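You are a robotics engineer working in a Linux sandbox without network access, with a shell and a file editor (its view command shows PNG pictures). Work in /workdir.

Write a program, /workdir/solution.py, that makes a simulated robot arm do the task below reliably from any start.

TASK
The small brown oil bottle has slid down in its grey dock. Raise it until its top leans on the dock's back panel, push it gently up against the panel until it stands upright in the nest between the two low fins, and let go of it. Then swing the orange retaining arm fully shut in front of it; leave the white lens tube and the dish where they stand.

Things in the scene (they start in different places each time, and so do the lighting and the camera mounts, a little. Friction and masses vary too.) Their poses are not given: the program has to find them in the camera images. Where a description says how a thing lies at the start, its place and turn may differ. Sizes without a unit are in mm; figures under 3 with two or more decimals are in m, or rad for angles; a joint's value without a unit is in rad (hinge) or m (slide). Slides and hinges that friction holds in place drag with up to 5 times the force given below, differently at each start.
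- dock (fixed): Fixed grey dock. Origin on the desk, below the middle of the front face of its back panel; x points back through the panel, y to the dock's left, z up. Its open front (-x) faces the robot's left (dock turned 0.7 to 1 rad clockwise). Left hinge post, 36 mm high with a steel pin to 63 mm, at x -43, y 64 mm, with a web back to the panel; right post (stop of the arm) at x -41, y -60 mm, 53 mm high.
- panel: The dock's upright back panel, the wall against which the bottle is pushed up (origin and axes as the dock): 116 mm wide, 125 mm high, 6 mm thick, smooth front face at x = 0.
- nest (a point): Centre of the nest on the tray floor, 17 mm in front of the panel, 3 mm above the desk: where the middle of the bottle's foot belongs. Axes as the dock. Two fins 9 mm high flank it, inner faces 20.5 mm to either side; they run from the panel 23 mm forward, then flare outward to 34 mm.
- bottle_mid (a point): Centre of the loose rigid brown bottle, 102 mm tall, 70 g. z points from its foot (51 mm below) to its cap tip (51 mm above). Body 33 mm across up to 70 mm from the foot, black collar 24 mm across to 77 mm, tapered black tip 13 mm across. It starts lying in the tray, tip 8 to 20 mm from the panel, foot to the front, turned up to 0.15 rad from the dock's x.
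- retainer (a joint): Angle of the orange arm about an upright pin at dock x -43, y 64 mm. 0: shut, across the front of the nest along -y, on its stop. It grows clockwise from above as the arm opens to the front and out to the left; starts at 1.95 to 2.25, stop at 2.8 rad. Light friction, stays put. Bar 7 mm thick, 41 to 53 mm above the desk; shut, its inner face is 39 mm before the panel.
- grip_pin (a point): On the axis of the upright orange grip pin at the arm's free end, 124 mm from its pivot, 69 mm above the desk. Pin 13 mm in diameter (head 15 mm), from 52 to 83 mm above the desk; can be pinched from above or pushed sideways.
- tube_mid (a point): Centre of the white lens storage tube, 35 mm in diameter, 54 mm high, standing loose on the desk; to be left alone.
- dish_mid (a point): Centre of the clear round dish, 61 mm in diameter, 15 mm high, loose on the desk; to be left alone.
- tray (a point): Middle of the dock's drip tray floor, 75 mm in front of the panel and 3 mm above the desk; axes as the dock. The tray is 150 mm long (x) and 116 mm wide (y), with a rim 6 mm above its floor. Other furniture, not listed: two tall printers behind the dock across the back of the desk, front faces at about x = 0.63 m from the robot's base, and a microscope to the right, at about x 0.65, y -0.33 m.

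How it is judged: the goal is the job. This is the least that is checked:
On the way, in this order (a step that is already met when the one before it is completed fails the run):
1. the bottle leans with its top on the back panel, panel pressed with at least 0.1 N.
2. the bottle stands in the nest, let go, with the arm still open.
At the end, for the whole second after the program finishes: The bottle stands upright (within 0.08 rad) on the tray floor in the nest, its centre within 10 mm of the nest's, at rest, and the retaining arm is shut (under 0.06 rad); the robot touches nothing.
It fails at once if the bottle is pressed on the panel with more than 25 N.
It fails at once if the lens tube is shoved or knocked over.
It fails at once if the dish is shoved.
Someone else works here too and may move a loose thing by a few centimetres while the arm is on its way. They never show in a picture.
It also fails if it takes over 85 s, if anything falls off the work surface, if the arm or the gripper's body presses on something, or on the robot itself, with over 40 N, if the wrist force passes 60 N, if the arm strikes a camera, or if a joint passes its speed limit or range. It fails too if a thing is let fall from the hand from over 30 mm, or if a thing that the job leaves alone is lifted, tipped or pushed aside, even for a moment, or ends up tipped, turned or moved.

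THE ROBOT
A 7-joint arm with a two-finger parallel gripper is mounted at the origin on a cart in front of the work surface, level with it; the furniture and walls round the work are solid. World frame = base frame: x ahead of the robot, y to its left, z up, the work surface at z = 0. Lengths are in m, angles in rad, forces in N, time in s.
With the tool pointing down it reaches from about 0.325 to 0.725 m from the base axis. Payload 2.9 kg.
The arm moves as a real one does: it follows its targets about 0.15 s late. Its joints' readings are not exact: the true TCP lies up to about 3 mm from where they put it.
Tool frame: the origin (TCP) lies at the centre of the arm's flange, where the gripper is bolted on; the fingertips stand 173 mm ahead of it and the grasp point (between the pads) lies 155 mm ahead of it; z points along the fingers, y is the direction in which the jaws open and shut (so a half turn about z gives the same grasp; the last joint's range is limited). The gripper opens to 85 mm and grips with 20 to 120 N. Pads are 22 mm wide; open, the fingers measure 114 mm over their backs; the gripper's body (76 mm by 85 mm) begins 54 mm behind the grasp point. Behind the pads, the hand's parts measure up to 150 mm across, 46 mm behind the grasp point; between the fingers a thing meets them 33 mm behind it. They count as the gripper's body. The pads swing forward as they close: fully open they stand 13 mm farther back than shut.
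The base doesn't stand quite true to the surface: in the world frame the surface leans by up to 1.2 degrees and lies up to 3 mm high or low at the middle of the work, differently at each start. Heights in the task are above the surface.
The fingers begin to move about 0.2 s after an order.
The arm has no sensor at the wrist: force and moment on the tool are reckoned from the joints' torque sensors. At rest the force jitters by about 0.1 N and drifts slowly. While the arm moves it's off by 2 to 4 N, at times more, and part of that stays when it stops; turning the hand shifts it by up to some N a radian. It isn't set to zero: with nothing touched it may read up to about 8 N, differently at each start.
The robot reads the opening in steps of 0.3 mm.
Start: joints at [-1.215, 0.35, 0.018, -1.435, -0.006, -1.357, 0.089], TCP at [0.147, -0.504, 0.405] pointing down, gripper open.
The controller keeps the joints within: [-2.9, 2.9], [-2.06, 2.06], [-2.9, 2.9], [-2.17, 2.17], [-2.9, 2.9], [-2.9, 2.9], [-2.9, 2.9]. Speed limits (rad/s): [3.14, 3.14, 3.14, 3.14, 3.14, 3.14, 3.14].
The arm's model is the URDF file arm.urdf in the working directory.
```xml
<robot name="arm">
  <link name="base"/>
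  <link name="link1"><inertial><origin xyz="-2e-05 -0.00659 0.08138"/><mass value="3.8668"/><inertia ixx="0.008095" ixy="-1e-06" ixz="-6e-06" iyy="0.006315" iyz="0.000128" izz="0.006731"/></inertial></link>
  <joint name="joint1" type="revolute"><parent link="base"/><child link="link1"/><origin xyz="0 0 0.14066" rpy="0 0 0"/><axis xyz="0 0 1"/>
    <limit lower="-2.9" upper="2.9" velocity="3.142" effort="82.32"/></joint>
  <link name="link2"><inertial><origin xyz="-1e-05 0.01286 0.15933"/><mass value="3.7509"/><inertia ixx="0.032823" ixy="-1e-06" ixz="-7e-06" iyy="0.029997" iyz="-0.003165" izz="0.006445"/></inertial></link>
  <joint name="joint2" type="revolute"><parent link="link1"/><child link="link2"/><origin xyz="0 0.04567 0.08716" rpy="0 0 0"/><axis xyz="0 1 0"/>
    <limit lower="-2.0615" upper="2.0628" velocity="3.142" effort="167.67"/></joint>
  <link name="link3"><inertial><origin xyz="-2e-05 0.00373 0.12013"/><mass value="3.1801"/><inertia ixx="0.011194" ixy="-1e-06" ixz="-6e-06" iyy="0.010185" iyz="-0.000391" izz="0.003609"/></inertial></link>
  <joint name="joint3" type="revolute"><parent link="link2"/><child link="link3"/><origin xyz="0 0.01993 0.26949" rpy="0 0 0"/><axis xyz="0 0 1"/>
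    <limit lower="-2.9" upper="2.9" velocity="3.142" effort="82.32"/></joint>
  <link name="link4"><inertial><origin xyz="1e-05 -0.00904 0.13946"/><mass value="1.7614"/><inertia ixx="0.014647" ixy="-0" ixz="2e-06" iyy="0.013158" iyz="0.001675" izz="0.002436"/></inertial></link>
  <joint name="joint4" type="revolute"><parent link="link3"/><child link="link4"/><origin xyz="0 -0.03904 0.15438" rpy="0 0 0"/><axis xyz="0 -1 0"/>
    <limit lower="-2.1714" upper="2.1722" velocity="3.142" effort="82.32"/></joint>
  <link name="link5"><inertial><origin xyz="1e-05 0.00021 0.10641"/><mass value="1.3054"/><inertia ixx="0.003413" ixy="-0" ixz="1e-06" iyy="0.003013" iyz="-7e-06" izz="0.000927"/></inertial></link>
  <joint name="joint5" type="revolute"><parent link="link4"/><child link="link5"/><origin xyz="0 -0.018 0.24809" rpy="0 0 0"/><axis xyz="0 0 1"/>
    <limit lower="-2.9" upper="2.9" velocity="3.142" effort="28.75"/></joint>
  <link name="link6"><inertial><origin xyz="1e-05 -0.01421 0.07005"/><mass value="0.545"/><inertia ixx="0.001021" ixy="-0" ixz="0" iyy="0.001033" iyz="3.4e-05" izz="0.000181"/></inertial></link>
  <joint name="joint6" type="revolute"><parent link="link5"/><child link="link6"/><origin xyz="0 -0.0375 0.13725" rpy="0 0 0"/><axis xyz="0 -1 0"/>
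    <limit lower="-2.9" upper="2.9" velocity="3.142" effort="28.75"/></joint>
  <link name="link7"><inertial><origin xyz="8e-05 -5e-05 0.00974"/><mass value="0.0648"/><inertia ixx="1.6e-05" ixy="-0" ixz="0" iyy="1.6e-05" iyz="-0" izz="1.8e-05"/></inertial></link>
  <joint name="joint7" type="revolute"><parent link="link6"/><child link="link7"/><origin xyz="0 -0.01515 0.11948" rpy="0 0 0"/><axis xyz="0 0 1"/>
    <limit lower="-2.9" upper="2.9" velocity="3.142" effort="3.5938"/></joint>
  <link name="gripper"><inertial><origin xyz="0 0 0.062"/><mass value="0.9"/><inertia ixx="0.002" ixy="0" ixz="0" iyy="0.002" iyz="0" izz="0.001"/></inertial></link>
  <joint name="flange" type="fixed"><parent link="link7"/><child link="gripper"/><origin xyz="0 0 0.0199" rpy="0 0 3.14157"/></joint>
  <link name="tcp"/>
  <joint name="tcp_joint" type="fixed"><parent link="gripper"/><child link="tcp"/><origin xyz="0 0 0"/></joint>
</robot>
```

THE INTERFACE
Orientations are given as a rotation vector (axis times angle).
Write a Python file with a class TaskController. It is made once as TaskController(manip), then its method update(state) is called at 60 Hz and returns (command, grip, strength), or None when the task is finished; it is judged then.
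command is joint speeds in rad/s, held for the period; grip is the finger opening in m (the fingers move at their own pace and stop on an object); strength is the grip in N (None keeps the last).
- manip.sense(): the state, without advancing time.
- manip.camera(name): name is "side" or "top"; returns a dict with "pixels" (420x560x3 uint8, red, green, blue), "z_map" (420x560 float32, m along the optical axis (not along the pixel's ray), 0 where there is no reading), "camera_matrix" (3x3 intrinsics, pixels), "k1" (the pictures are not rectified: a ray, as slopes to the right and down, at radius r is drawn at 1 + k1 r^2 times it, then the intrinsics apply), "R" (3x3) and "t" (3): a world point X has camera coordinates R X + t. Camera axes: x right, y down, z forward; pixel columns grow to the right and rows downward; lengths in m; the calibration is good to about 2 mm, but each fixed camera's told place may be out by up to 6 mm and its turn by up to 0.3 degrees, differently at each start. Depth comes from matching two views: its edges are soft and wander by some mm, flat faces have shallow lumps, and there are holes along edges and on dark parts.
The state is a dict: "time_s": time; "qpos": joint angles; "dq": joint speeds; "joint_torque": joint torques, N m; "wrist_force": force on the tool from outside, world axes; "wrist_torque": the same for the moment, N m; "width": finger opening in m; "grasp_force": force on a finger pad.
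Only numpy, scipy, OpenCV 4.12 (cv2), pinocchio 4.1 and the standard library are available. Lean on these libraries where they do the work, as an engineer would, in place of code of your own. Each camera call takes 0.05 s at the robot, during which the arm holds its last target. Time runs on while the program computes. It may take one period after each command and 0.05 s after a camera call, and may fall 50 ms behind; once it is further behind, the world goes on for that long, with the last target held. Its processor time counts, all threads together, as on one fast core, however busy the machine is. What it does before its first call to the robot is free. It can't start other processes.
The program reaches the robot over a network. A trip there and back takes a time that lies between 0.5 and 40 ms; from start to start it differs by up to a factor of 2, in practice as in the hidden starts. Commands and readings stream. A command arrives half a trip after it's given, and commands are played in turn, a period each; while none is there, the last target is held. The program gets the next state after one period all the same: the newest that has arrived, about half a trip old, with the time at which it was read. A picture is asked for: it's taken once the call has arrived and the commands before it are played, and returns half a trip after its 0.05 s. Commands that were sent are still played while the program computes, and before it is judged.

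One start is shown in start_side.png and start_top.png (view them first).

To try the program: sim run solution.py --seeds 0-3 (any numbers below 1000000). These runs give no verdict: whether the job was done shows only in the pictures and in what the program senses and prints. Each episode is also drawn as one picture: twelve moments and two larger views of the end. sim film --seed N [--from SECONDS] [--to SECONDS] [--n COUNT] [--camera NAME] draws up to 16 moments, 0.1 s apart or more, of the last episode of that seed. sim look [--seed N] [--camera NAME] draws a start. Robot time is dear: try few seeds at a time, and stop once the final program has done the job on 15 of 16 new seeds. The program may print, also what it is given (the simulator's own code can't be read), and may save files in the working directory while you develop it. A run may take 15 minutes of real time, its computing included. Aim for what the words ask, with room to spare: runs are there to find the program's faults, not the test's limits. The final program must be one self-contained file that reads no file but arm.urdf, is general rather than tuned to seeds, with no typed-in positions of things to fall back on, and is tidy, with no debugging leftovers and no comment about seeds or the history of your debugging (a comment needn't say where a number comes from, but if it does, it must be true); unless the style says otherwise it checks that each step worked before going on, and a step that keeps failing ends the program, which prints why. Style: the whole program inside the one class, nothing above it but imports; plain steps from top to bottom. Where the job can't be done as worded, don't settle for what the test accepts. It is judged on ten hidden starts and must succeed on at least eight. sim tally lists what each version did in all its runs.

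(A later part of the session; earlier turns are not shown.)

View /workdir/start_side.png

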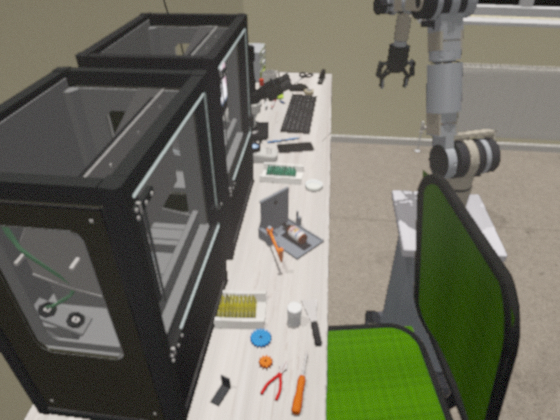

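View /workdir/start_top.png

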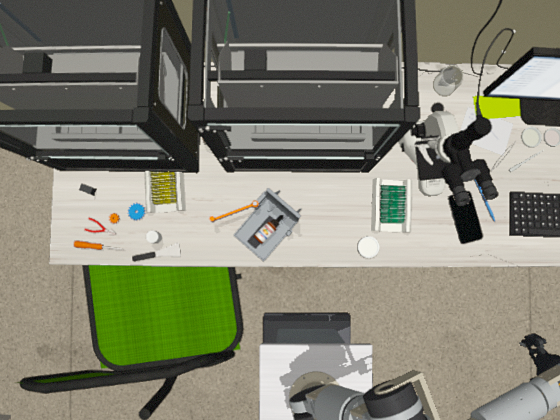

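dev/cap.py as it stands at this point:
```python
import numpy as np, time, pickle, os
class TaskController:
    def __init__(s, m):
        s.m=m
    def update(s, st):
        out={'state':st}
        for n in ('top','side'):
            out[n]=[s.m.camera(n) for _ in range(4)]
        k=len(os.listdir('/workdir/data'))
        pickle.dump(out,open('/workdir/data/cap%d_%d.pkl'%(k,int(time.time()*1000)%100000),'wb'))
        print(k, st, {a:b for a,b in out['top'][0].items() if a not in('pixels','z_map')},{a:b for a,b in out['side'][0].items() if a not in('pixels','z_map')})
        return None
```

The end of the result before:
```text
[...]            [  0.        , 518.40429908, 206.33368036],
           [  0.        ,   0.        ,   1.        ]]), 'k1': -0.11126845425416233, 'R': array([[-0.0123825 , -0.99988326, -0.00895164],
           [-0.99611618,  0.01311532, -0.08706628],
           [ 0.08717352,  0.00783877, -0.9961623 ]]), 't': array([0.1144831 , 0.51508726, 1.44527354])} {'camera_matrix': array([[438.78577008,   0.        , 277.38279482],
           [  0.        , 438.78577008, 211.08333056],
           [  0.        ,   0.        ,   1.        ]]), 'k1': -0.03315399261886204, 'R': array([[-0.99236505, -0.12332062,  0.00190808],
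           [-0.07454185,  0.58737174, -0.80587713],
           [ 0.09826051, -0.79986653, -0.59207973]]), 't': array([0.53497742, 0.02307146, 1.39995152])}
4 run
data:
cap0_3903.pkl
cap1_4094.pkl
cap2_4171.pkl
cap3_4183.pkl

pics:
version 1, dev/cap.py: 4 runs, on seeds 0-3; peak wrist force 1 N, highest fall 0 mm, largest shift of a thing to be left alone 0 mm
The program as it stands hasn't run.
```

```bash
cd /workdir; cat > dev/view.py <<'E'
import pickle,glob,cv2,numpy as np
rows=[]
for f in sorted(glob.glob('data/cap*.pkl'))[:4]:
    d=pickle.load(open(f,'rb'));row=[]
    for n,(u,v) in (('top',(262,225)),('side',(288,228))):
        c=d[n][0]; h=65
        im=c['pixels'][v-h:v+h,u-h:u+h,::-1]
        row.append(cv2.resize(im,None,fx=3.5,fy=3.5,interpolation=cv2.INTER_CUBIC))
        z=c['z_map'][v-h:v+h,u-h:u+h]
        vv,uu=np.mgrid[v-h:v+h,u-h:u+h];K=c['camera_matrix']
        x=(uu-K[0,2])/K[0,0];y=(vv-K[1,2])/K[1,1];s=1+c['k1']*(x*x+y*y)
        P=(np.stack([x/s*z,y/s*z,z],-1)-c['t'])@c['R']
        g=cv2.applyColorMap(np.clip((P[...,2]+.02)/.12*255,0,255).astype(np.uint8),cv2.COLORMAP_JET);g[z==0]=0
        row.append(cv2.resize(g,None,fx=3.5,fy=3.5,interpolation=cv2.INTER_NEAREST))
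    rows.append(np.hstack(row))
    print(np.std(d['top'][0]['pixels'].astype(float)-d['top'][1]['pixels']), np.median(abs(d['top'][0]['z_map']-d['top'][1]['z_map'])))
cv2.imwrite('dev/v.png',np.vstack(rows))
E
python3 dev/view.py
```

View /workdir/dev/v.png

```text
3.034992977626177 0.0038250685
2.6958837939694376 0.003727913
2.716082903969319 0.0038742423
2.7494228236009404 0.00383389
```

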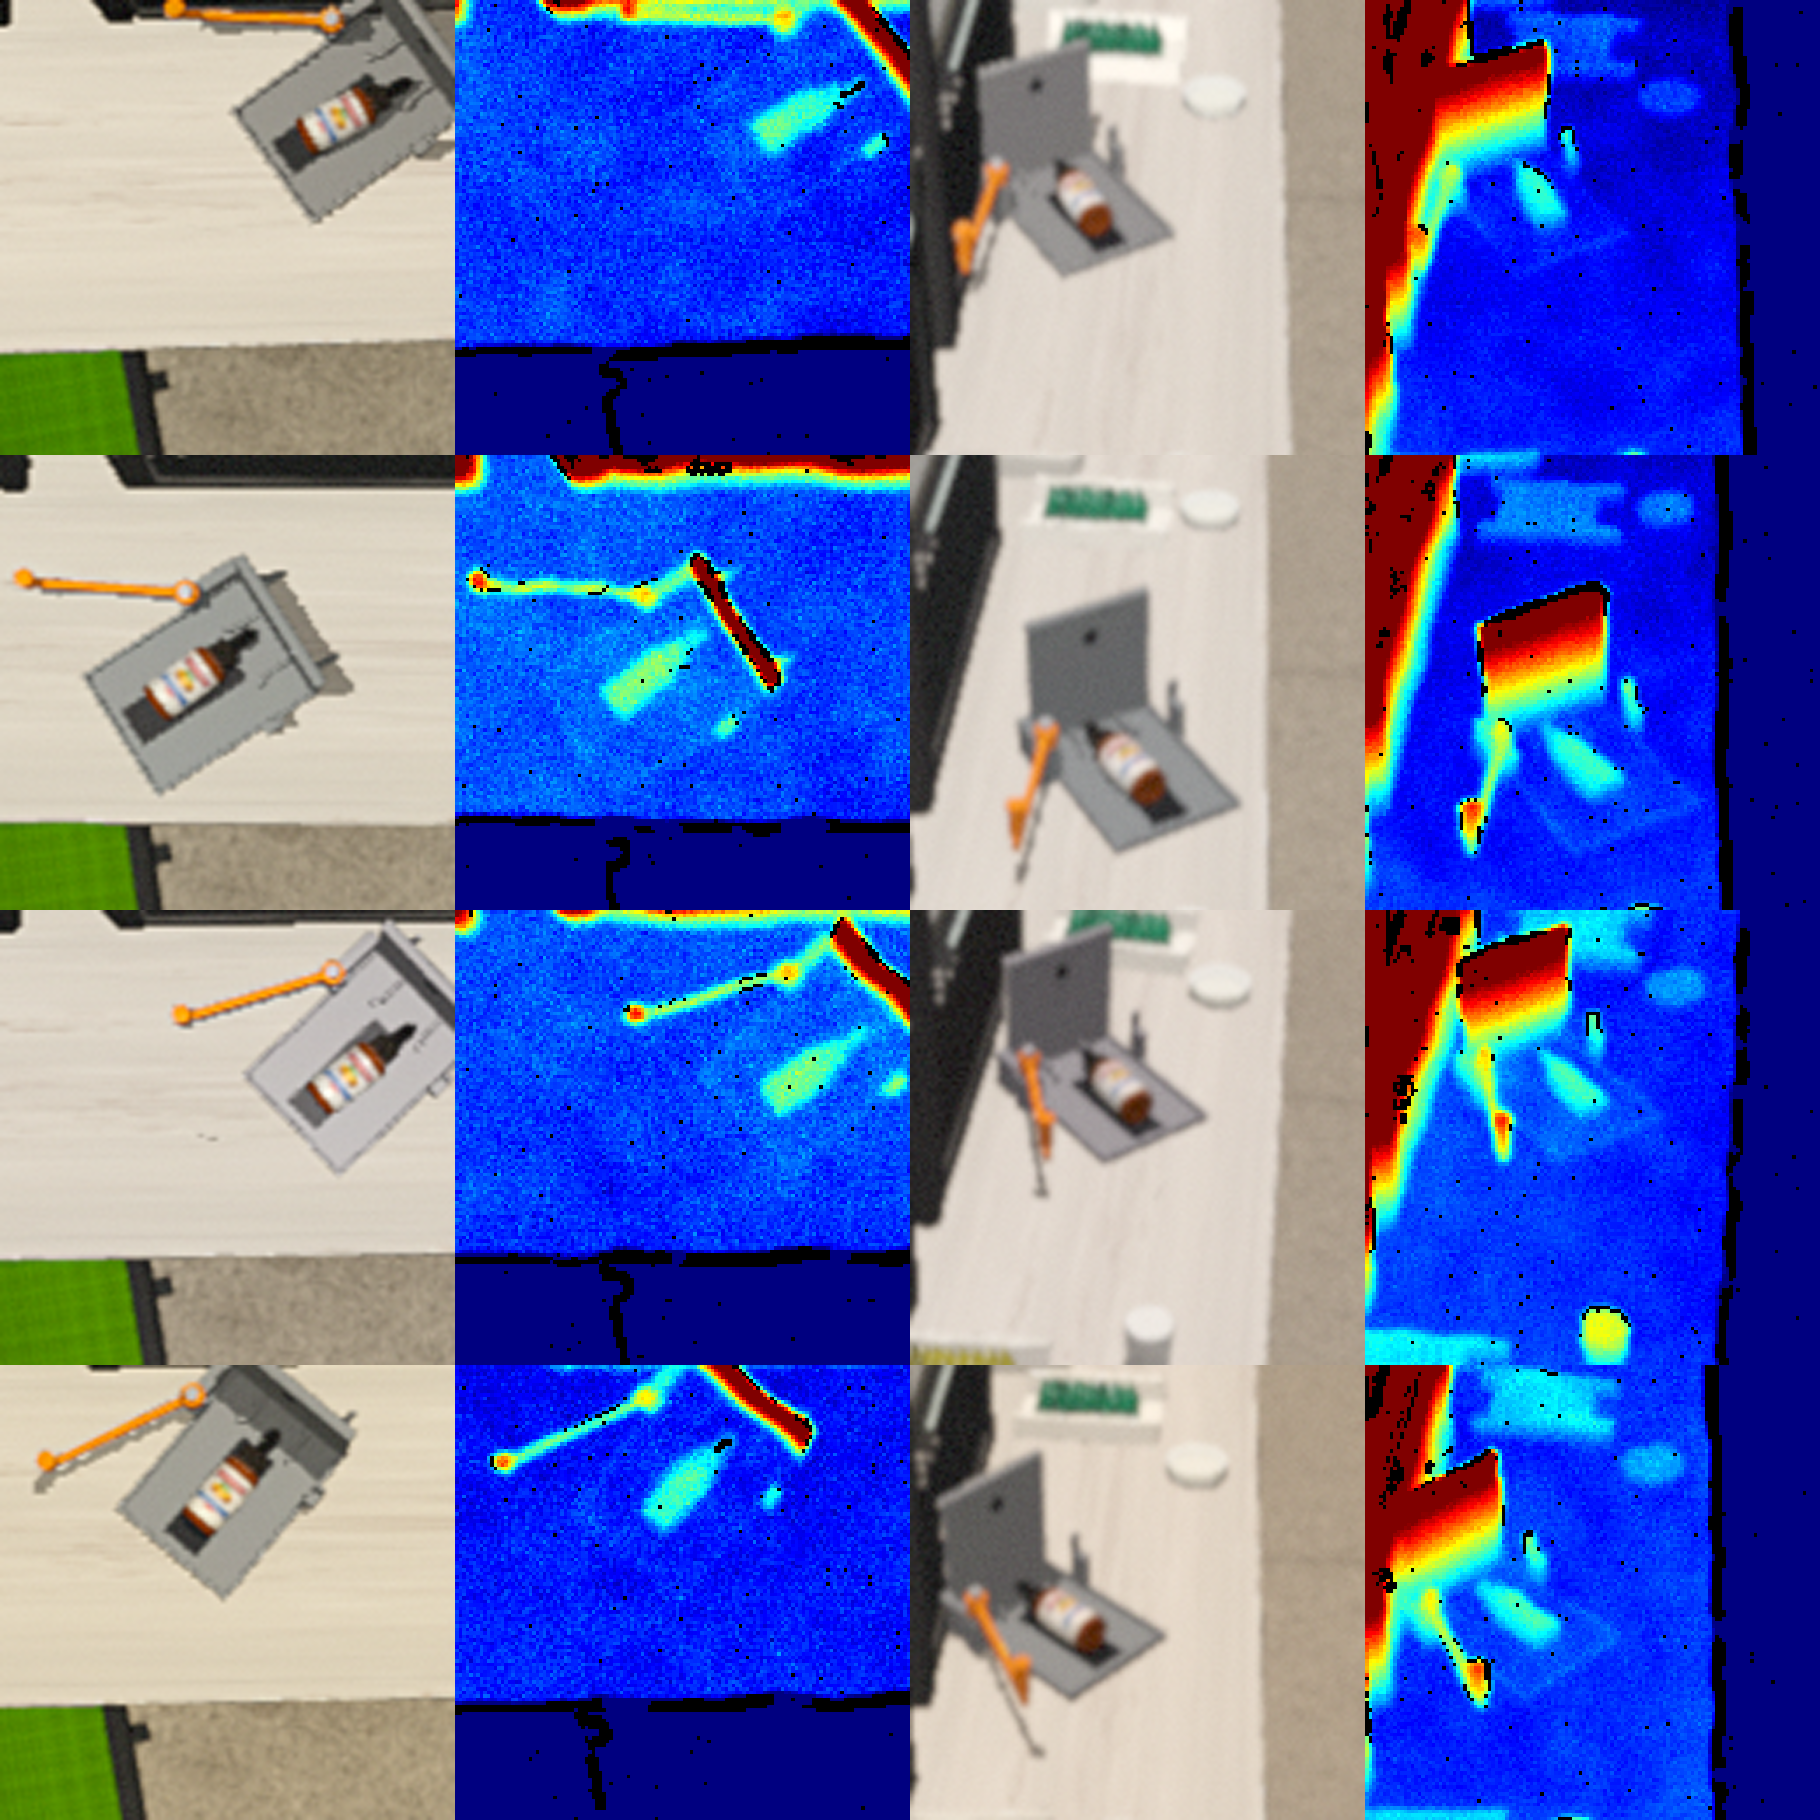

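```bash
cd /workdir; sed -i 's/; print.*//' dev/cap.py; python3 - <<'E'
s=open('/workdir/dev/cap.py').read()
i=s.index("        print(k"); s=s[:i]+"        return None\n"
s=s.replace("'/workdir/data/cap%d_%d.pkl'%(k,int(time.time()*1000)%100000)","'/workdir/data/capx_%d.pkl'%(int(time.time()*1000)%10000000)")
open('/workdir/dev/cap.py','w').write(s)
E
sim run dev/cap.py --seeds 4-11 | tail -3
cat > dev/hm.py <<'E'
import pickle,glob,cv2,numpy as np
def cloud(cs):
    c=cs[0]; Z=np.array([k['z_map'] for k in cs]); n=(Z>0).sum(0); z=np.where(n>=2,Z.sum(0)/np.maximum(n,1),np.nan)
    vv,uu=np.mgrid[:420,:560];K=c['camera_matrix']
    xy=cv2.undistortPoints(np.stack([uu,vv],-1).reshape(-1,1,2).astype(float),K,np.array([c['k1'],0,0,0])).reshape(420,560,2)
    return (np.dstack([xy*z[...,None],z])-c['t'])@c['R']
if __name__=='__main__':
  for i,f in enumerate(sorted(glob.glob('data/cap*.pkl'))):
    d=pickle.load(open(f,'rb')); out=[]
    for n in('top','side'):
        P=cloud(d[n]); im=d[n][0]['pixels'].astype(int)
        o=(im[...,0]>170)&(im[...,0]-im[...,2]>110)&(im[...,1]>80)&(P[...,2]>.03)&(P[...,2]<.1)&(abs(P[...,1]-.15)<.22)&(P[...,0]>.4)
        p=P[o]; pin=np.median(p[p[:,2]>np.percentile(p[:,2],93)],0)
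        pr=P[(P[...,2]>.05)&(P[...,2]<.3)&(abs(P[...,1]-.3)<.15)&(P[...,0]>.605)&(P[...,0]<.7)]
        pa=P[(P[...,2]>.1)&(P[...,2]<.14)&(abs(P[...,1]-.1)<.2)&(P[...,0]>.4)&(P[...,0]<.61)]
        de=P[(abs(P[...,2])<.02)&(abs(P[...,1]-.1)<.3)&(P[...,0]>.4)&(P[...,0]<.6)]
        out+= [n,pin.round(3),np.percentile(pr[:,0],[5,50]).round(3),np.median(pa,0).round(3),np.median(de[:,2]).round(4)]
    print(*out)
    if i==0:
        img=np.zeros((700,900,3),np.uint8)
        P=np.vstack([cloud(d[n]).reshape(-1,3) for n in('top','side')]);P=P[np.isfinite(P[:,0])];P=P[np.argsort(P[:,2])]
        u=((0.9-P[:,1])*500).astype(int);v=((1.0-P[:,0])*500).astype(int);k=(u>=0)&(u<899)&(v>=0)&(v<699)&(P[:,2]>-.3)
        col=cv2.applyColorMap(np.clip((P[k,2]+.1)/.8*255,0,255).astype(np.uint8),cv2.COLORMAP_JET)[:,0]
        for a in(0,1):
            for b in (0,1): img[v[k]+a,u[k]+b]=col
        for x in np.arange(-.4,1,.1): cv2.line(img,(0,int((1-x)*500)),(900,int((1-x)*500)),(90,90,90)); cv2.putText(img,'%.1f'%x,(0,int((1-x)*500)),0,.4,(255,255,255))
        for y in np.arange(-.9,.9,.1): cv2.line(img,(int((.9-y)*500),0),(int((.9-y)*500),700),(90,90,90)); cv2.putText(img,'%.1f'%y,(int((.9-y)*500),695),0,.4,(255,255,255))
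        cv2.imwrite('dev/v.png',img)
        print('chair top',P[(P[:,0]<.3)&(P[:,1]>.25)][-200:].mean(0),'printer top',np.percentile(P[(P[:,0]>.6)&(P[:,0]<.7)&(abs(P[:,1])<.3)][:,2],97))
E
python3 dev/hm.py
```

View /workdir/dev/v.png

```text
seed 11: ran (1.78 s)
  peaks (forces smoothed over 0.04 s; joint_speed as a share of its limit): {'wrist_N': 0.98, 'joint_speed': 0.0}
8 run
top [0.645 0.201 0.082] [0.641 0.652] [ 0.587 -0.013  0.114] 0.0002 side [0.649 0.209 0.075] [0.642 0.652] [ 0.588 -0.005  0.107] -0.0045
chair top [0.11292511 0.55722799 0.35863664] printer top 0.5744847410869118
top [0.562 0.332 0.077] [0.64  0.651] [0.527 0.133 0.117] 0.0038 side [0.559 0.338 0.075] [0.635 0.645] [0.522 0.139 0.111] -0.0012
top [0.56  0.196 0.075] [0.631 0.645] [ 0.576 -0.004  0.119] 0.0029 side [0.559 0.199 0.08 ] [0.632 0.644] [0.575 0.003 0.115] 0.0012
top [0.558 0.295 0.066] [0.636 0.649] [0.588 0.085 0.112] -0.0026 side [0.561 0.29  0.076] [0.638 0.648] [0.59  0.082 0.113] 0.001
top [0.564 0.154 0.079] [0.638 0.649] [ 0.572 -0.046  0.12 ] 0.0079 side [0.564 0.156 0.077] [0.639 0.649] [ 0.573 -0.04   0.114] 0.001
top [0.543 0.268 0.07 ] [0.635 0.648] [0.576 0.073 0.112] -0.0041 side [0.542 0.266 0.079] [0.637 0.646] [0.575 0.068 0.111] -0.0014
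top [0.585 0.212 0.07 ] [0.633 0.647] [0.549 0.013 0.116] 0.0 side [0.591 0.206 0.074] [0.64  0.649] [0.558 0.012 0.111] -0.0021
top [0.582 0.339 0.078] [0.635 0.648] [0.555 0.139 0.117] 0.0027 side [0.582 0.34  0.083] [0.635 0.646] [0.555 0.145 0.115] 0.0031
top [0.606 0.147 0.071] [0.639 0.65 ] [ 0.586 -0.065  0.112] 0.0003 side [0.606 0.14  0.07 ] [0.64  0.649] [ 0.585 -0.061  0.109] -0.0016
top [0.552 0.343 0.072] [0.645 0.656] [0.576 0.144 0.114] -0.0009 side [0.547 0.346 0.066] [0.64  0.653] [0.575 0.147 0.107] -0.0107
top [0.532 0.281 0.068] [0.638 0.649] [0.565 0.087 0.117] 0.0018 side [0.53  0.282 0.084] [0.636 0.645] [0.564 0.089 0.117] 0.0062
top [0.548 0.241 0.072] [0.628 0.641] [0.517 0.04  0.112] -0.0043 side [0.563 0.244 0.076] [0.644 0.653] [0.537 0.044 0.112] -0.0013
```

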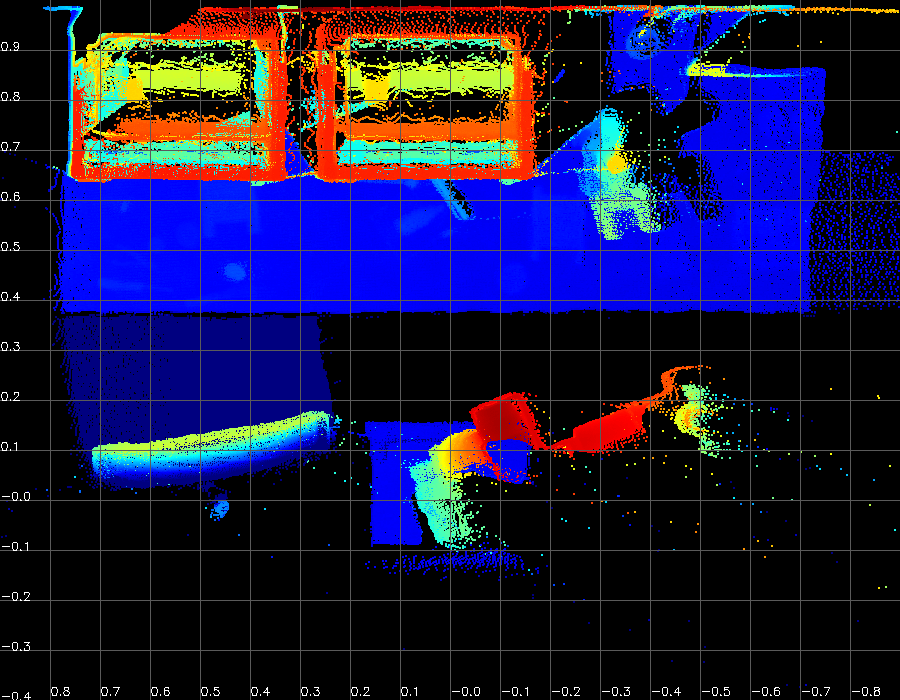

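```bash
cd /workdir; cat > dev/per.py <<'E'
import pickle,glob,cv2,numpy as np,time
from scipy import ndimage, optimize
from scipy.spatial.transform import Rotation
def rz(a): return Rotation.from_euler('z',a).as_matrix()
def look(shots):
    cam=dict(shots[0]); Z=np.array([s['z_map'] for s in shots]); n=(Z>0).sum(0)
    z=np.where(n>0,Z.sum(0)/np.maximum(n,1),np.nan)
    cam['rgb']=np.mean([s['pixels'] for s in shots],0)
    v,u=np.indices(z.shape); cam['dist']=np.array([cam['k1'],0,0,0])
    xy=cv2.undistortPoints(np.dstack([u,v]).reshape(-1,1,2).astype(float),cam['camera_matrix'],cam['dist']).reshape(*z.shape,2)
    cam['rays']=np.dstack([xy,np.ones_like(z)])@cam['R']; cam['eye']=-cam['t']@cam['R']
    cam['pts']=cam['eye']+cam['rays']*z[...,None]
    return cam
def desk(cam):
    p=cam['pts'].reshape(-1,3); p=p[(abs(p[:,2])<.025)&(abs(p[:,0]-.5)<.11)&(abs(p[:,1]-.1)<.4)]
    A=np.c_[p[:,:2],np.ones(len(p))]
    return optimize.least_squares(lambda c:A@c-p[:,2],[0,0,np.median(p[:,2])],jac=lambda c:A,loss='cauchy',f_scale=.002).x
def frame(pl,x,y,yaw):
    n=np.array([-pl[0],-pl[1],1]);n/=np.linalg.norm(n)
    ey=np.cross(n,[np.cos(yaw),np.sin(yaw),0]);ey/=np.linalg.norm(ey)
    return np.c_[np.cross(ey,n),ey,n],np.array([x,y,pl@[x,y,1]])
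def proj(cam,P):
    return cv2.projectPoints(P.reshape(-1,3),cv2.Rodrigues(cam['R'])[0],cam['t'],cam['camera_matrix'],cam['dist'])[0][:,0]
def orange(cam):
    r,g,b=cam['rgb'].transpose(2,0,1)
    return (r>130)&(b<.45*r)&(g>.35*r)&(g<.8*r)
def at_height(cam,pl,mask,h):
    n=np.array([-pl[0],-pl[1],1]); d=cam['rays'][mask]
    return cam['eye']+d*((pl[2]+h-cam['eye']@n)/(d@n))[:,None]
def rough(cam,pl):
    P=cam['pts'];h=P[...,2]-P[...,:2]@pl[:2]-pl[2]
    lab,n=ndimage.label(orange(cam),np.ones((3,3)))
    cnt=np.bincount(lab[(h>.025)&(h<.095)],minlength=n+1);cnt[0]=0
    p=at_height(cam,pl,lab==cnt.argmax(),.053)[:,:2]
    ax=np.linalg.svd(p-p.mean(0),full_matrices=False)[2][0];ax*=np.sign(ax[1])
    s=(p-p.mean(0))@ax
    return p.mean(0)+ax*(s.min()+.008),np.ptp(s),ax
def dock(cam,pl,start):
    grey=cam['rgb'].mean(2)
    t=np.linspace(0,1,30)[:,None]
    E=[((-.146,.058),(-.07,.058),(0,1)),((-.146,-.058),(-.06,-.058),(0,-1)),((-.15,-.054),(-.15,.054),(-1,0))]
    pts=[];nn=[]
    R,o=frame(pl,*start); eye=(cam['eye']-o)@R
    for a,b,n in E:
        z=0 if (eye[:2]-a)@n>0 else .009
        pts.append(np.c_[np.array(a)+t*(np.subtract(b,a)),np.full(30,z)]);nn.append(np.tile([*n,0],(30,1)))
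    pts=np.vstack(pts);nn=np.vstack(nn)
    def cost(x,w):
        R,o=frame(pl,*x); uv=proj(cam,np.array([pts+w*nn,pts-w*nn])@R.T+o)
        g=ndimage.map_coordinates(grey,uv.T[::-1],order=1).reshape(2,-1)
        return -np.mean(g[0]-g[1])
    x=np.array(start)
    for w in(.012,.006,.003):
        r=optimize.minimize(cost,x,(w,),'Nelder-Mead',options=dict(initial_simplex=x+np.vstack([np.zeros(3),np.diag([w,w,8*w])]),xatol=1e-4,fatol=.05));x=r.x
    return x,-r.fun
def bottle(cam,R,o):
    p=(cam['pts'].reshape(-1,3)-o)@R
    p=p[(p[:,0]<-.012)&(p[:,0]>-.16)&(abs(p[:,1])<.052)&(p[:,2]>.019)&(p[:,2]<.045)]
    c=np.median(p[:,:2],0)
    def res(x):
        d=p-[x[0],x[1],.0195+x[3]];a=np.array([np.cos(x[2]),np.sin(x[2]),0]);s=d@a
        r=np.linalg.norm(d-s[:,None]*a,axis=1)
        e=r-np.interp(s,[.066,.072,.077,.102],[.0165,.012,.008,.005]);out=np.maximum(-s,s-.102)
        return np.where((e<0)&(out<0),np.maximum(e,out),np.hypot(np.maximum(e,0),np.maximum(out,0)))
    r=optimize.least_squares(res,[c[0]-.035,c[1],0,0],loss='soft_l1',f_scale=.002,x_scale=[1,1,20,1])
    return r.x,len(p),np.median(abs(r.fun))
if __name__=='__main__':
  tiles=[]
  for f in sorted(glob.glob('data/cap*.pkl')):
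    d=pickle.load(open(f,'rb'));t0=time.process_time()
    for n in('top','side'):
        cam=look(d[n]);pl=desk(cam)
        if n=='top':
            piv,L,ax=rough(cam,pl); x=[*(piv-rz(-.85)[:2,:2]@[-.043,.064]),-.85]
        x,sc=dock(cam,pl,x);R,o=frame(pl,*x)
        b=bottle(cam,R,o)
        print(n,(pl[:2]*57.3).round(2),o.round(4),x[2].round(3),round(sc),'bottle',(b[0]*1000).round(1),b[1],round(b[2]*1000,1), ((np.r_[piv,o[2]+.053]-o)@R*1000).round(1) if n=='top' else '',round(L,3),(piv+ax*.124).round(3),round(time.process_time()-t0,2))
        uv0=proj(cam,np.array([-.07,.02,.03])@R.T+o)[0].astype(int)-45
        im=cv2.resize(cam['rgb'][uv0[1]:uv0[1]+90,uv0[0]:uv0[0]+90,::-1].astype(np.uint8),None,fx=4,fy=4,interpolation=cv2.INTER_CUBIC)
        a=np.array([np.cos(b[0][2]),np.sin(b[0][2]),0]);ft=np.array([*b[0][:2],.0195])
        for poly in([[0,.058,.009],[-.15,.058,.009],[-.15,-.058,.009],[0,-.058,.009],[0,-.058,.125],[0,.058,.125],[0,.058,.009]],[ft,ft+.102*a],[[-.043,.064,.053],[-.043,.064,.063]]):
            uv=(proj(cam,np.array(poly)@R.T+o)-uv0+.5)*4-.5
            cv2.polylines(im,[uv.round().astype(np.int32)],False,(0,255,0))
        tiles.append(im)
  cv2.imwrite('dev/v.png',np.vstack([np.hstack(tiles[i:i+6]) for i in range(0,24,6)]))
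E
python3 dev/per.py
```

View /workdir/dev/v.png

```text
top [0.66 0.89] [ 0.6039  0.0035 -0.001 ] -0.981 78 bottle [-125.9    6.  -121.1   -1.7] 287 1.4 [-44.6  65.4  51.5] 0.142 [0.646 0.199] 0.59
side [0.4  1.12] [ 0.6093  0.0114 -0.0072] -0.969 40 bottle [-116.7    1.   -71.7   -1.7] 166 1.1  0.142 [0.646 0.199] 1.16
top [0.03 0.71] [0.5245 0.1365 0.0042] -0.998 66 bottle [-111.3    6.1   35.6   -2.9] 269 1.4 [-42.3  62.7  52.1] 0.144 [0.564 0.329] 0.65
side [-0.2  0.9] [ 0.5206  0.1411 -0.0029] -0.992 49 bottle [-113.     3.2  156.    -3.1] 224 1.0  0.144 [0.564 0.329] 1.11
top [1.46 0.04] [0.5761 0.0019 0.0048] -0.831 40 bottle [-136.5    2.  -102.6   -0.4] 282 1.2 [-43.   62.2  52.5] 0.138 [0.56  0.196] 0.48
side [1.41 0.21] [0.5786 0.0054 0.0024] -0.824 43 bottle [-120.5   -3.4   45.6   -3. ] 165 1.1  0.138 [0.56  0.196] 0.88
top [-0.83  0.2 ] [ 0.5974  0.1078 -0.0044] -0.717 57 bottle [-126.4   -0.8  -14.5   -1. ] 266 1.4 [-41.   62.7  52.9] 0.14 [0.559 0.296] 0.51
side [-0.4   0.13] [6.043e-01 1.016e-01 2.000e-04] -0.688 41 bottle [-116.7   -2.5    4.4   -4.5] 182 1.3  0.14 [0.559 0.296] 0.93
top [-0.55  0.03] [ 0.5743 -0.0377  0.007 ] -0.885 47 bottle [-109.7    3.3  -23.8   -3.5] 254 1.6 [-46.8  63.9  53.2] 0.131 [0.562 0.159] 0.55
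side [-0.53  0.31] [ 0.5762 -0.0348 -0.0007] -0.878 39 bottle [-109.5    1.9  -65.6   -2.1] 170 1.2  0.131 [0.562 0.159] 1.01
top [0.24 0.93] [ 0.5731  0.0764 -0.0052] -0.745 53 bottle [-129.9    3.8  -82.6   -0.7] 286 1.2 [-43.1  62.1  51.7] 0.139 [0.544 0.268] 0.54
side [0.28 1.33] [ 0.578   0.0758 -0.0045] -0.715 47 bottle [-121.8    2.9  -99.5   -2.3] 214 1.0  0.139 [0.544 0.268] 1.11
top [-1.1  -0.22] [ 0.5459  0.0158 -0.001 ] -0.978 58 bottle [-123.     3.2 -142.3   -0.4] 301 1.1 [-43.8  61.8  53.8] 0.138 [0.587 0.21 ] 0.65
side [-0.74  0.09] [ 0.5556  0.0113 -0.0033] -0.972 47 bottle [-115.9   -2.2 -133.5   -1. ] 178 1.1  0.138 [0.587 0.21 ] 1.15
top [0.93 0.98] [0.5522 0.1425 0.0042] -0.932 66 bottle [-120.     5.9   91.7   -2.9] 297 1.2 [-43.7  62.8  51.4] 0.143 [0.583 0.338] 0.6
side [1.11 1.04] [0.5539 0.1453 0.0029] -0.92 61 bottle [-120.2    0.5  235.5   -1.8] 244 1.0  0.143 [0.583 0.338] 1.13
top [-0.48  0.58] [ 0.6005 -0.0458 -0.0026] -0.959 44 bottle [-114.3   -4.8  156.8   -3.2] 258 1.5 [-40.9  61.8  52.5] 0.14 [0.608 0.145] 0.6
side [-0.89  0.68] [ 0.6034 -0.0448 -0.0061] -0.956 32 bottle [-113.4   -9.8  335.7   -1. ] 170 1.7  0.14 [0.608 0.145] 1.14
top [-0.61 -0.36] [ 0.5743  0.1489 -0.0023] -0.769 48 bottle [-125.3    9.5   75.2   -1.6] 291 1.1 [-43.4  63.3  53.6] 0.14 [0.552 0.344] 0.48
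side [-0.17 -0.08] [ 0.5735  0.1536 -0.0112] -0.747 44 bottle [-113.1    4.2  147.1   -3.9] 223 1.3  0.14 [0.552 0.344] 0.91
top [-0.07 -0.03] [0.5607 0.0895 0.0017] -0.763 43 bottle [-119.3   -0.9  -56.9   -1.1] 297 1.5 [-41.4  62.   53.1] 0.137 [0.533 0.28 ] 0.51
side [-0.32 -0.3 ] [0.5622 0.0881 0.0063] -0.747 34 bottle [-111.1   -1.8  -36.7   -3.5] 197 1.1  0.137 [0.533 0.28 ] 0.94
top [ 0.14 -0.49] [ 0.5154  0.0419 -0.0041] -0.987 56 bottle [-120.6    6.8 -130.2   -3.8] 283 1.3 [-42.5  64.6  53.5] 0.14 [0.55  0.237] 0.61
side [ 0.51 -0.23] [5.348e-01 4.330e-02 1.000e-04] -1.002 31 bottle [-117.9    3.1   -7.8   -0.3] 193 1.1  0.14 [0.55  0.237] 1.18
```

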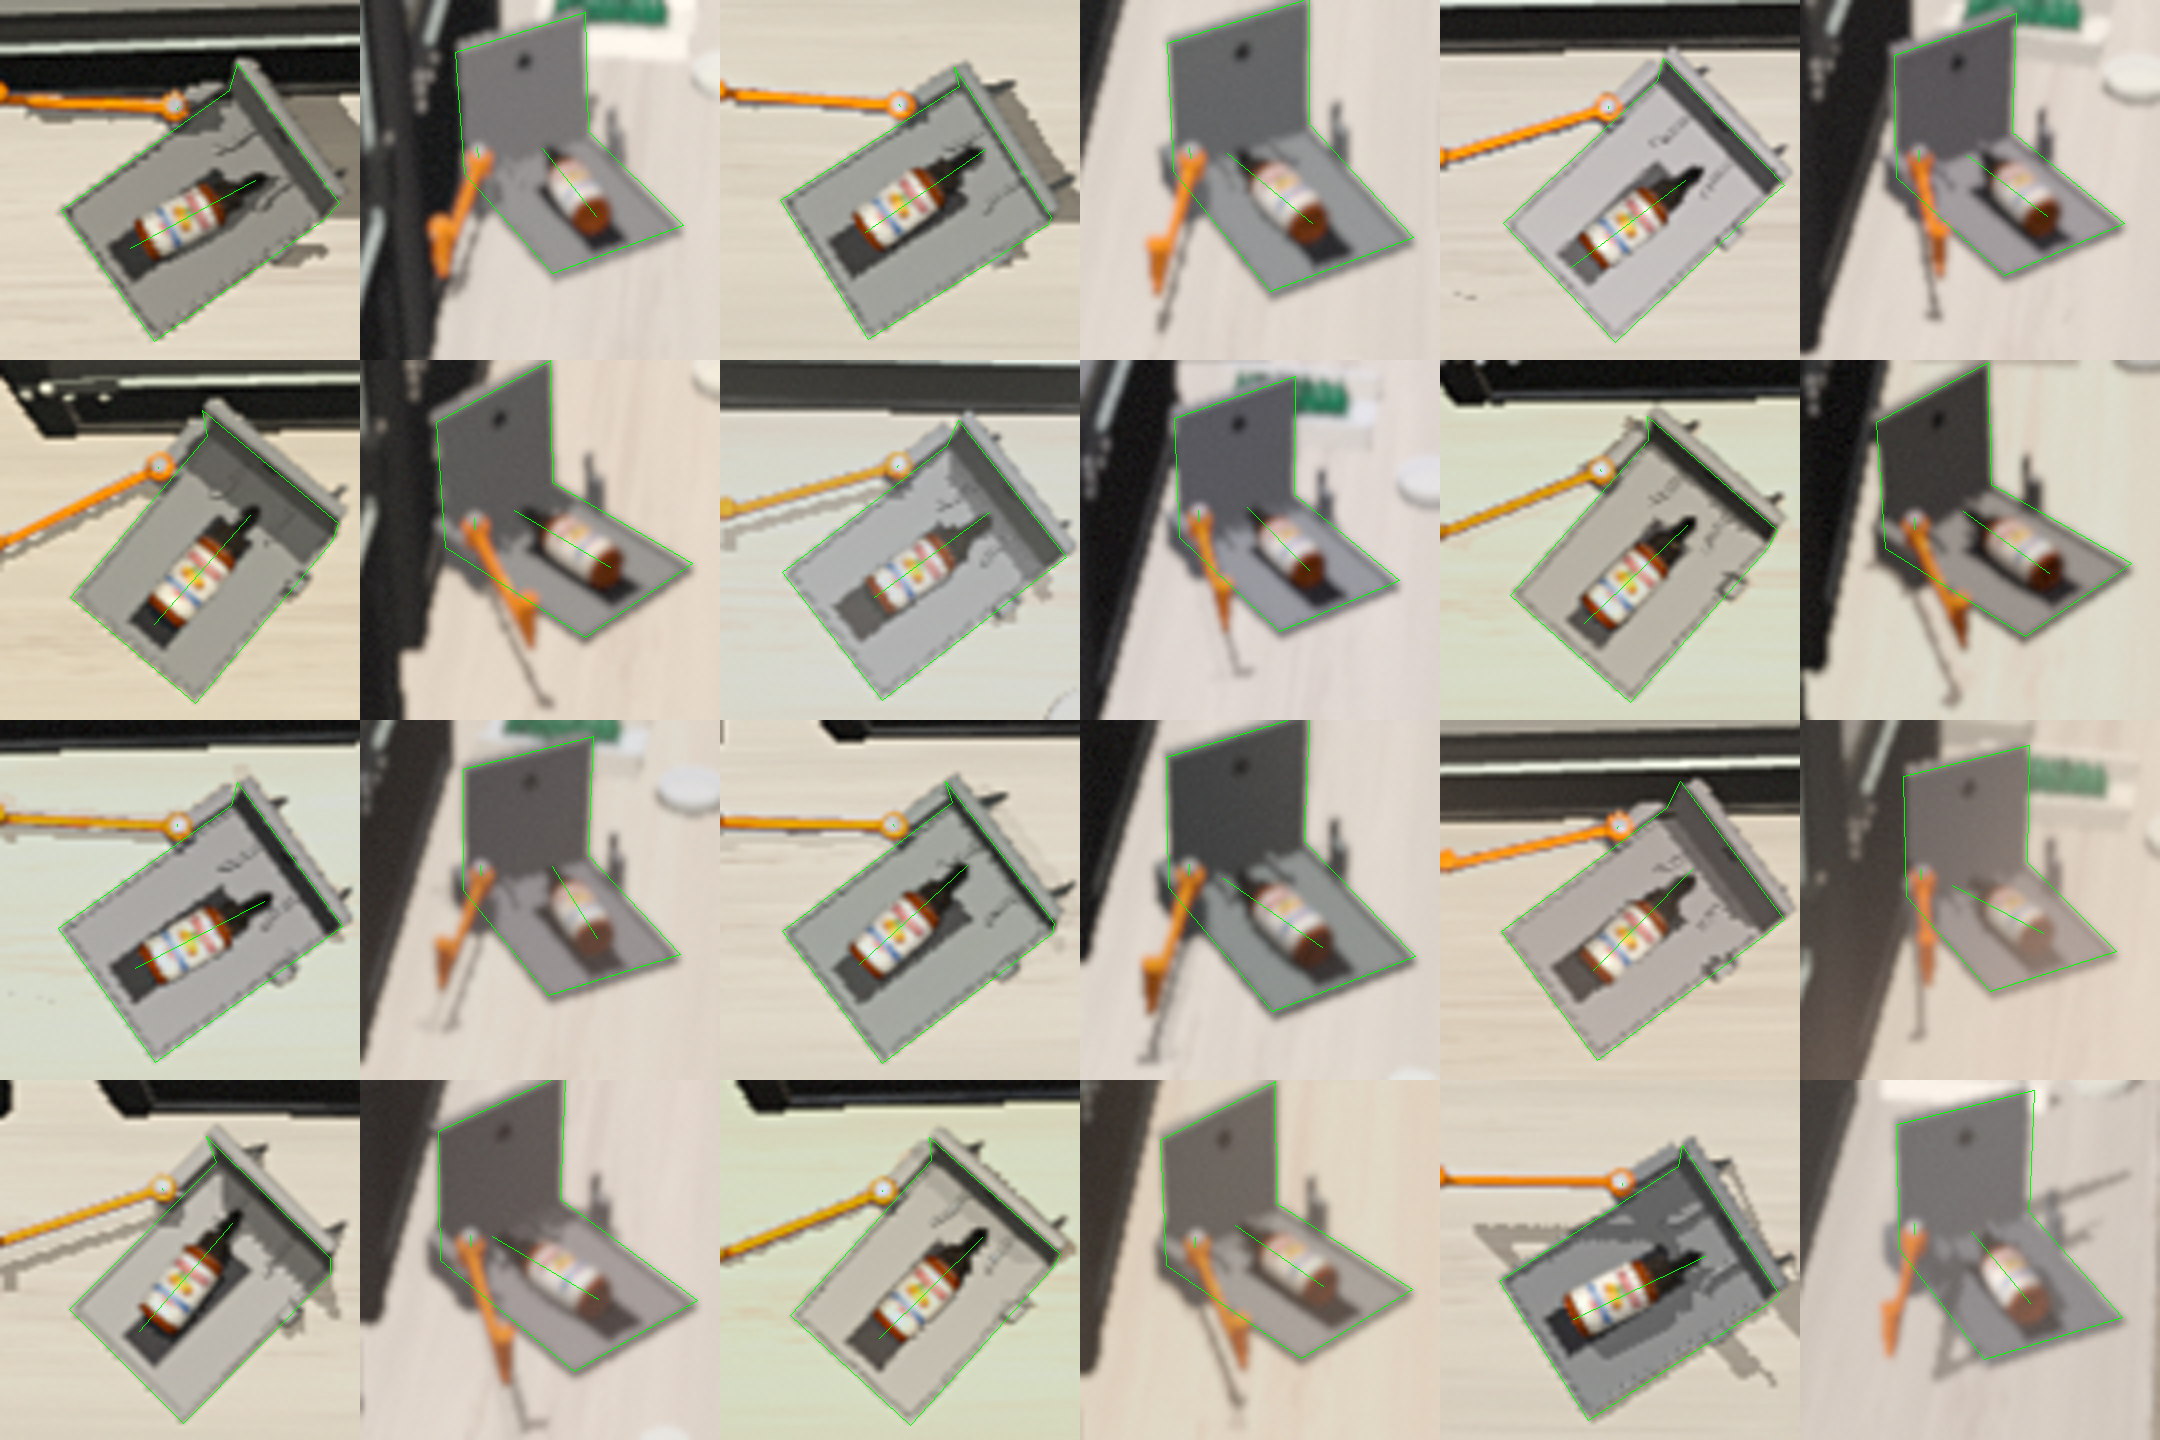

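```bash
cd /workdir; cat > dev/pr.py <<'E'
import sys; sys.path.insert(0,'dev')
from per import *
fs=sorted(glob.glob('data/cap*.pkl'));tiles=[]
for f in (fs[0],fs[8]):
    d=pickle.load(open(f,'rb'))
    row=[]
    for n,box in(('top',(150,100,370,260)),('side',(150,100,370,330))):
        cam=look(d[n]); im=(255*(cam['rgb']/255)**.6).astype(np.uint8)[box[1]:box[3],box[0]:box[2],::-1]
        im=cv2.resize(im,None,fx=3.3,fy=3.3,interpolation=cv2.INTER_CUBIC); row.append(np.pad(im,((0,760-im.shape[0]),(0,0),(0,0))))
        p=cam['pts'].reshape(-1,3);p=p[(p[:,0]>.6)&(p[:,0]<.7)]
        print(f,n)
        for z0,z1 in((.01,.04),(.1,.15),(.15,.25),(.25,.35),(.35,.45),(.45,.6)):
            o=[]
            for y in np.arange(-.15,.45,.05):
                q=p[(p[:,2]>z0)&(p[:,2]<z1)&(abs(p[:,1]-y)<.025)]
                o.append('%4d'%(np.percentile(q[:,0],20)*1000) if len(q)>10 else '   -')
            print(z0,z1,*o)
    tiles.append(np.hstack(row))
cv2.imwrite('dev/v.png',np.vstack(tiles))
E
python3 dev/pr.py
```

View /workdir/dev/v.png

```text
data/cap0_3903.pkl top
0.01 0.04  610  647  646  615  634  635  636  639  645  665  642  610
0.1 0.15  645  650  649  617  643  649  648  649  645    -  644  649
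0.15 0.25  643  647  647  646  647  647  646  646  642    -  644  644
0.25 0.35  646  640  683  684  686  685  684  657  645    -  643  634
0.35 0.45  644    -    -  676    -    -    -  647  647    -  643    -
0.45 0.6  645  645  646  646  645  645  645  644  645    -  643  644
data/cap0_3903.pkl side
0.01 0.04    -    -    -  606  630  633  641  645  648  653  645  613
0.1 0.15  650  652  653  612  637  652  651  652  649  655  644  648
0.15 0.25  650  650  650  649  648  646  647  642  644  649  645  644
0.25 0.35  652  656  687  685  677    -    -  650  647  652  649  636
0.35 0.45  655  654    -    -    -    -    -  652  647  649  648    -
0.45 0.6  650  646  644  644  645  645  643  644  646  650  643  642
data/capx_6213931.pkl top
0.01 0.04  610  642  613  634  625  616  609  642  640  663  639  609
0.1 0.15  641  645  616  646  648  646  648  647  643    -  640  643
0.15 0.25  641  645  646  647  647  646  646  646  641    -  640  639
0.25 0.35  646  636  686  684  683  685  686  653  645    -  643  632
0.35 0.45  646    -    -  677    -    -    -  650  647    -  645  657
0.45 0.6  647  650  650  652  651  651  652  650  650    -  649  650
data/capx_6213931.pkl side
0.01 0.04    -    -  605  620  620  616  642  642  640  645  638  611
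0.1 0.15  646  647  610  642  649  648  648  646  644  649  640  645
0.15 0.25  646  647  646  645  646  645  645  641  643  645  643  644
0.25 0.35  655  647  687  684  677    -    -  650  647  650  650  636
0.35 0.45  655  688    -    -    -    -    -  651  650  653  652    -
0.45 0.6  654  651  652  652  652  651  651  651  651  653  648  649
```

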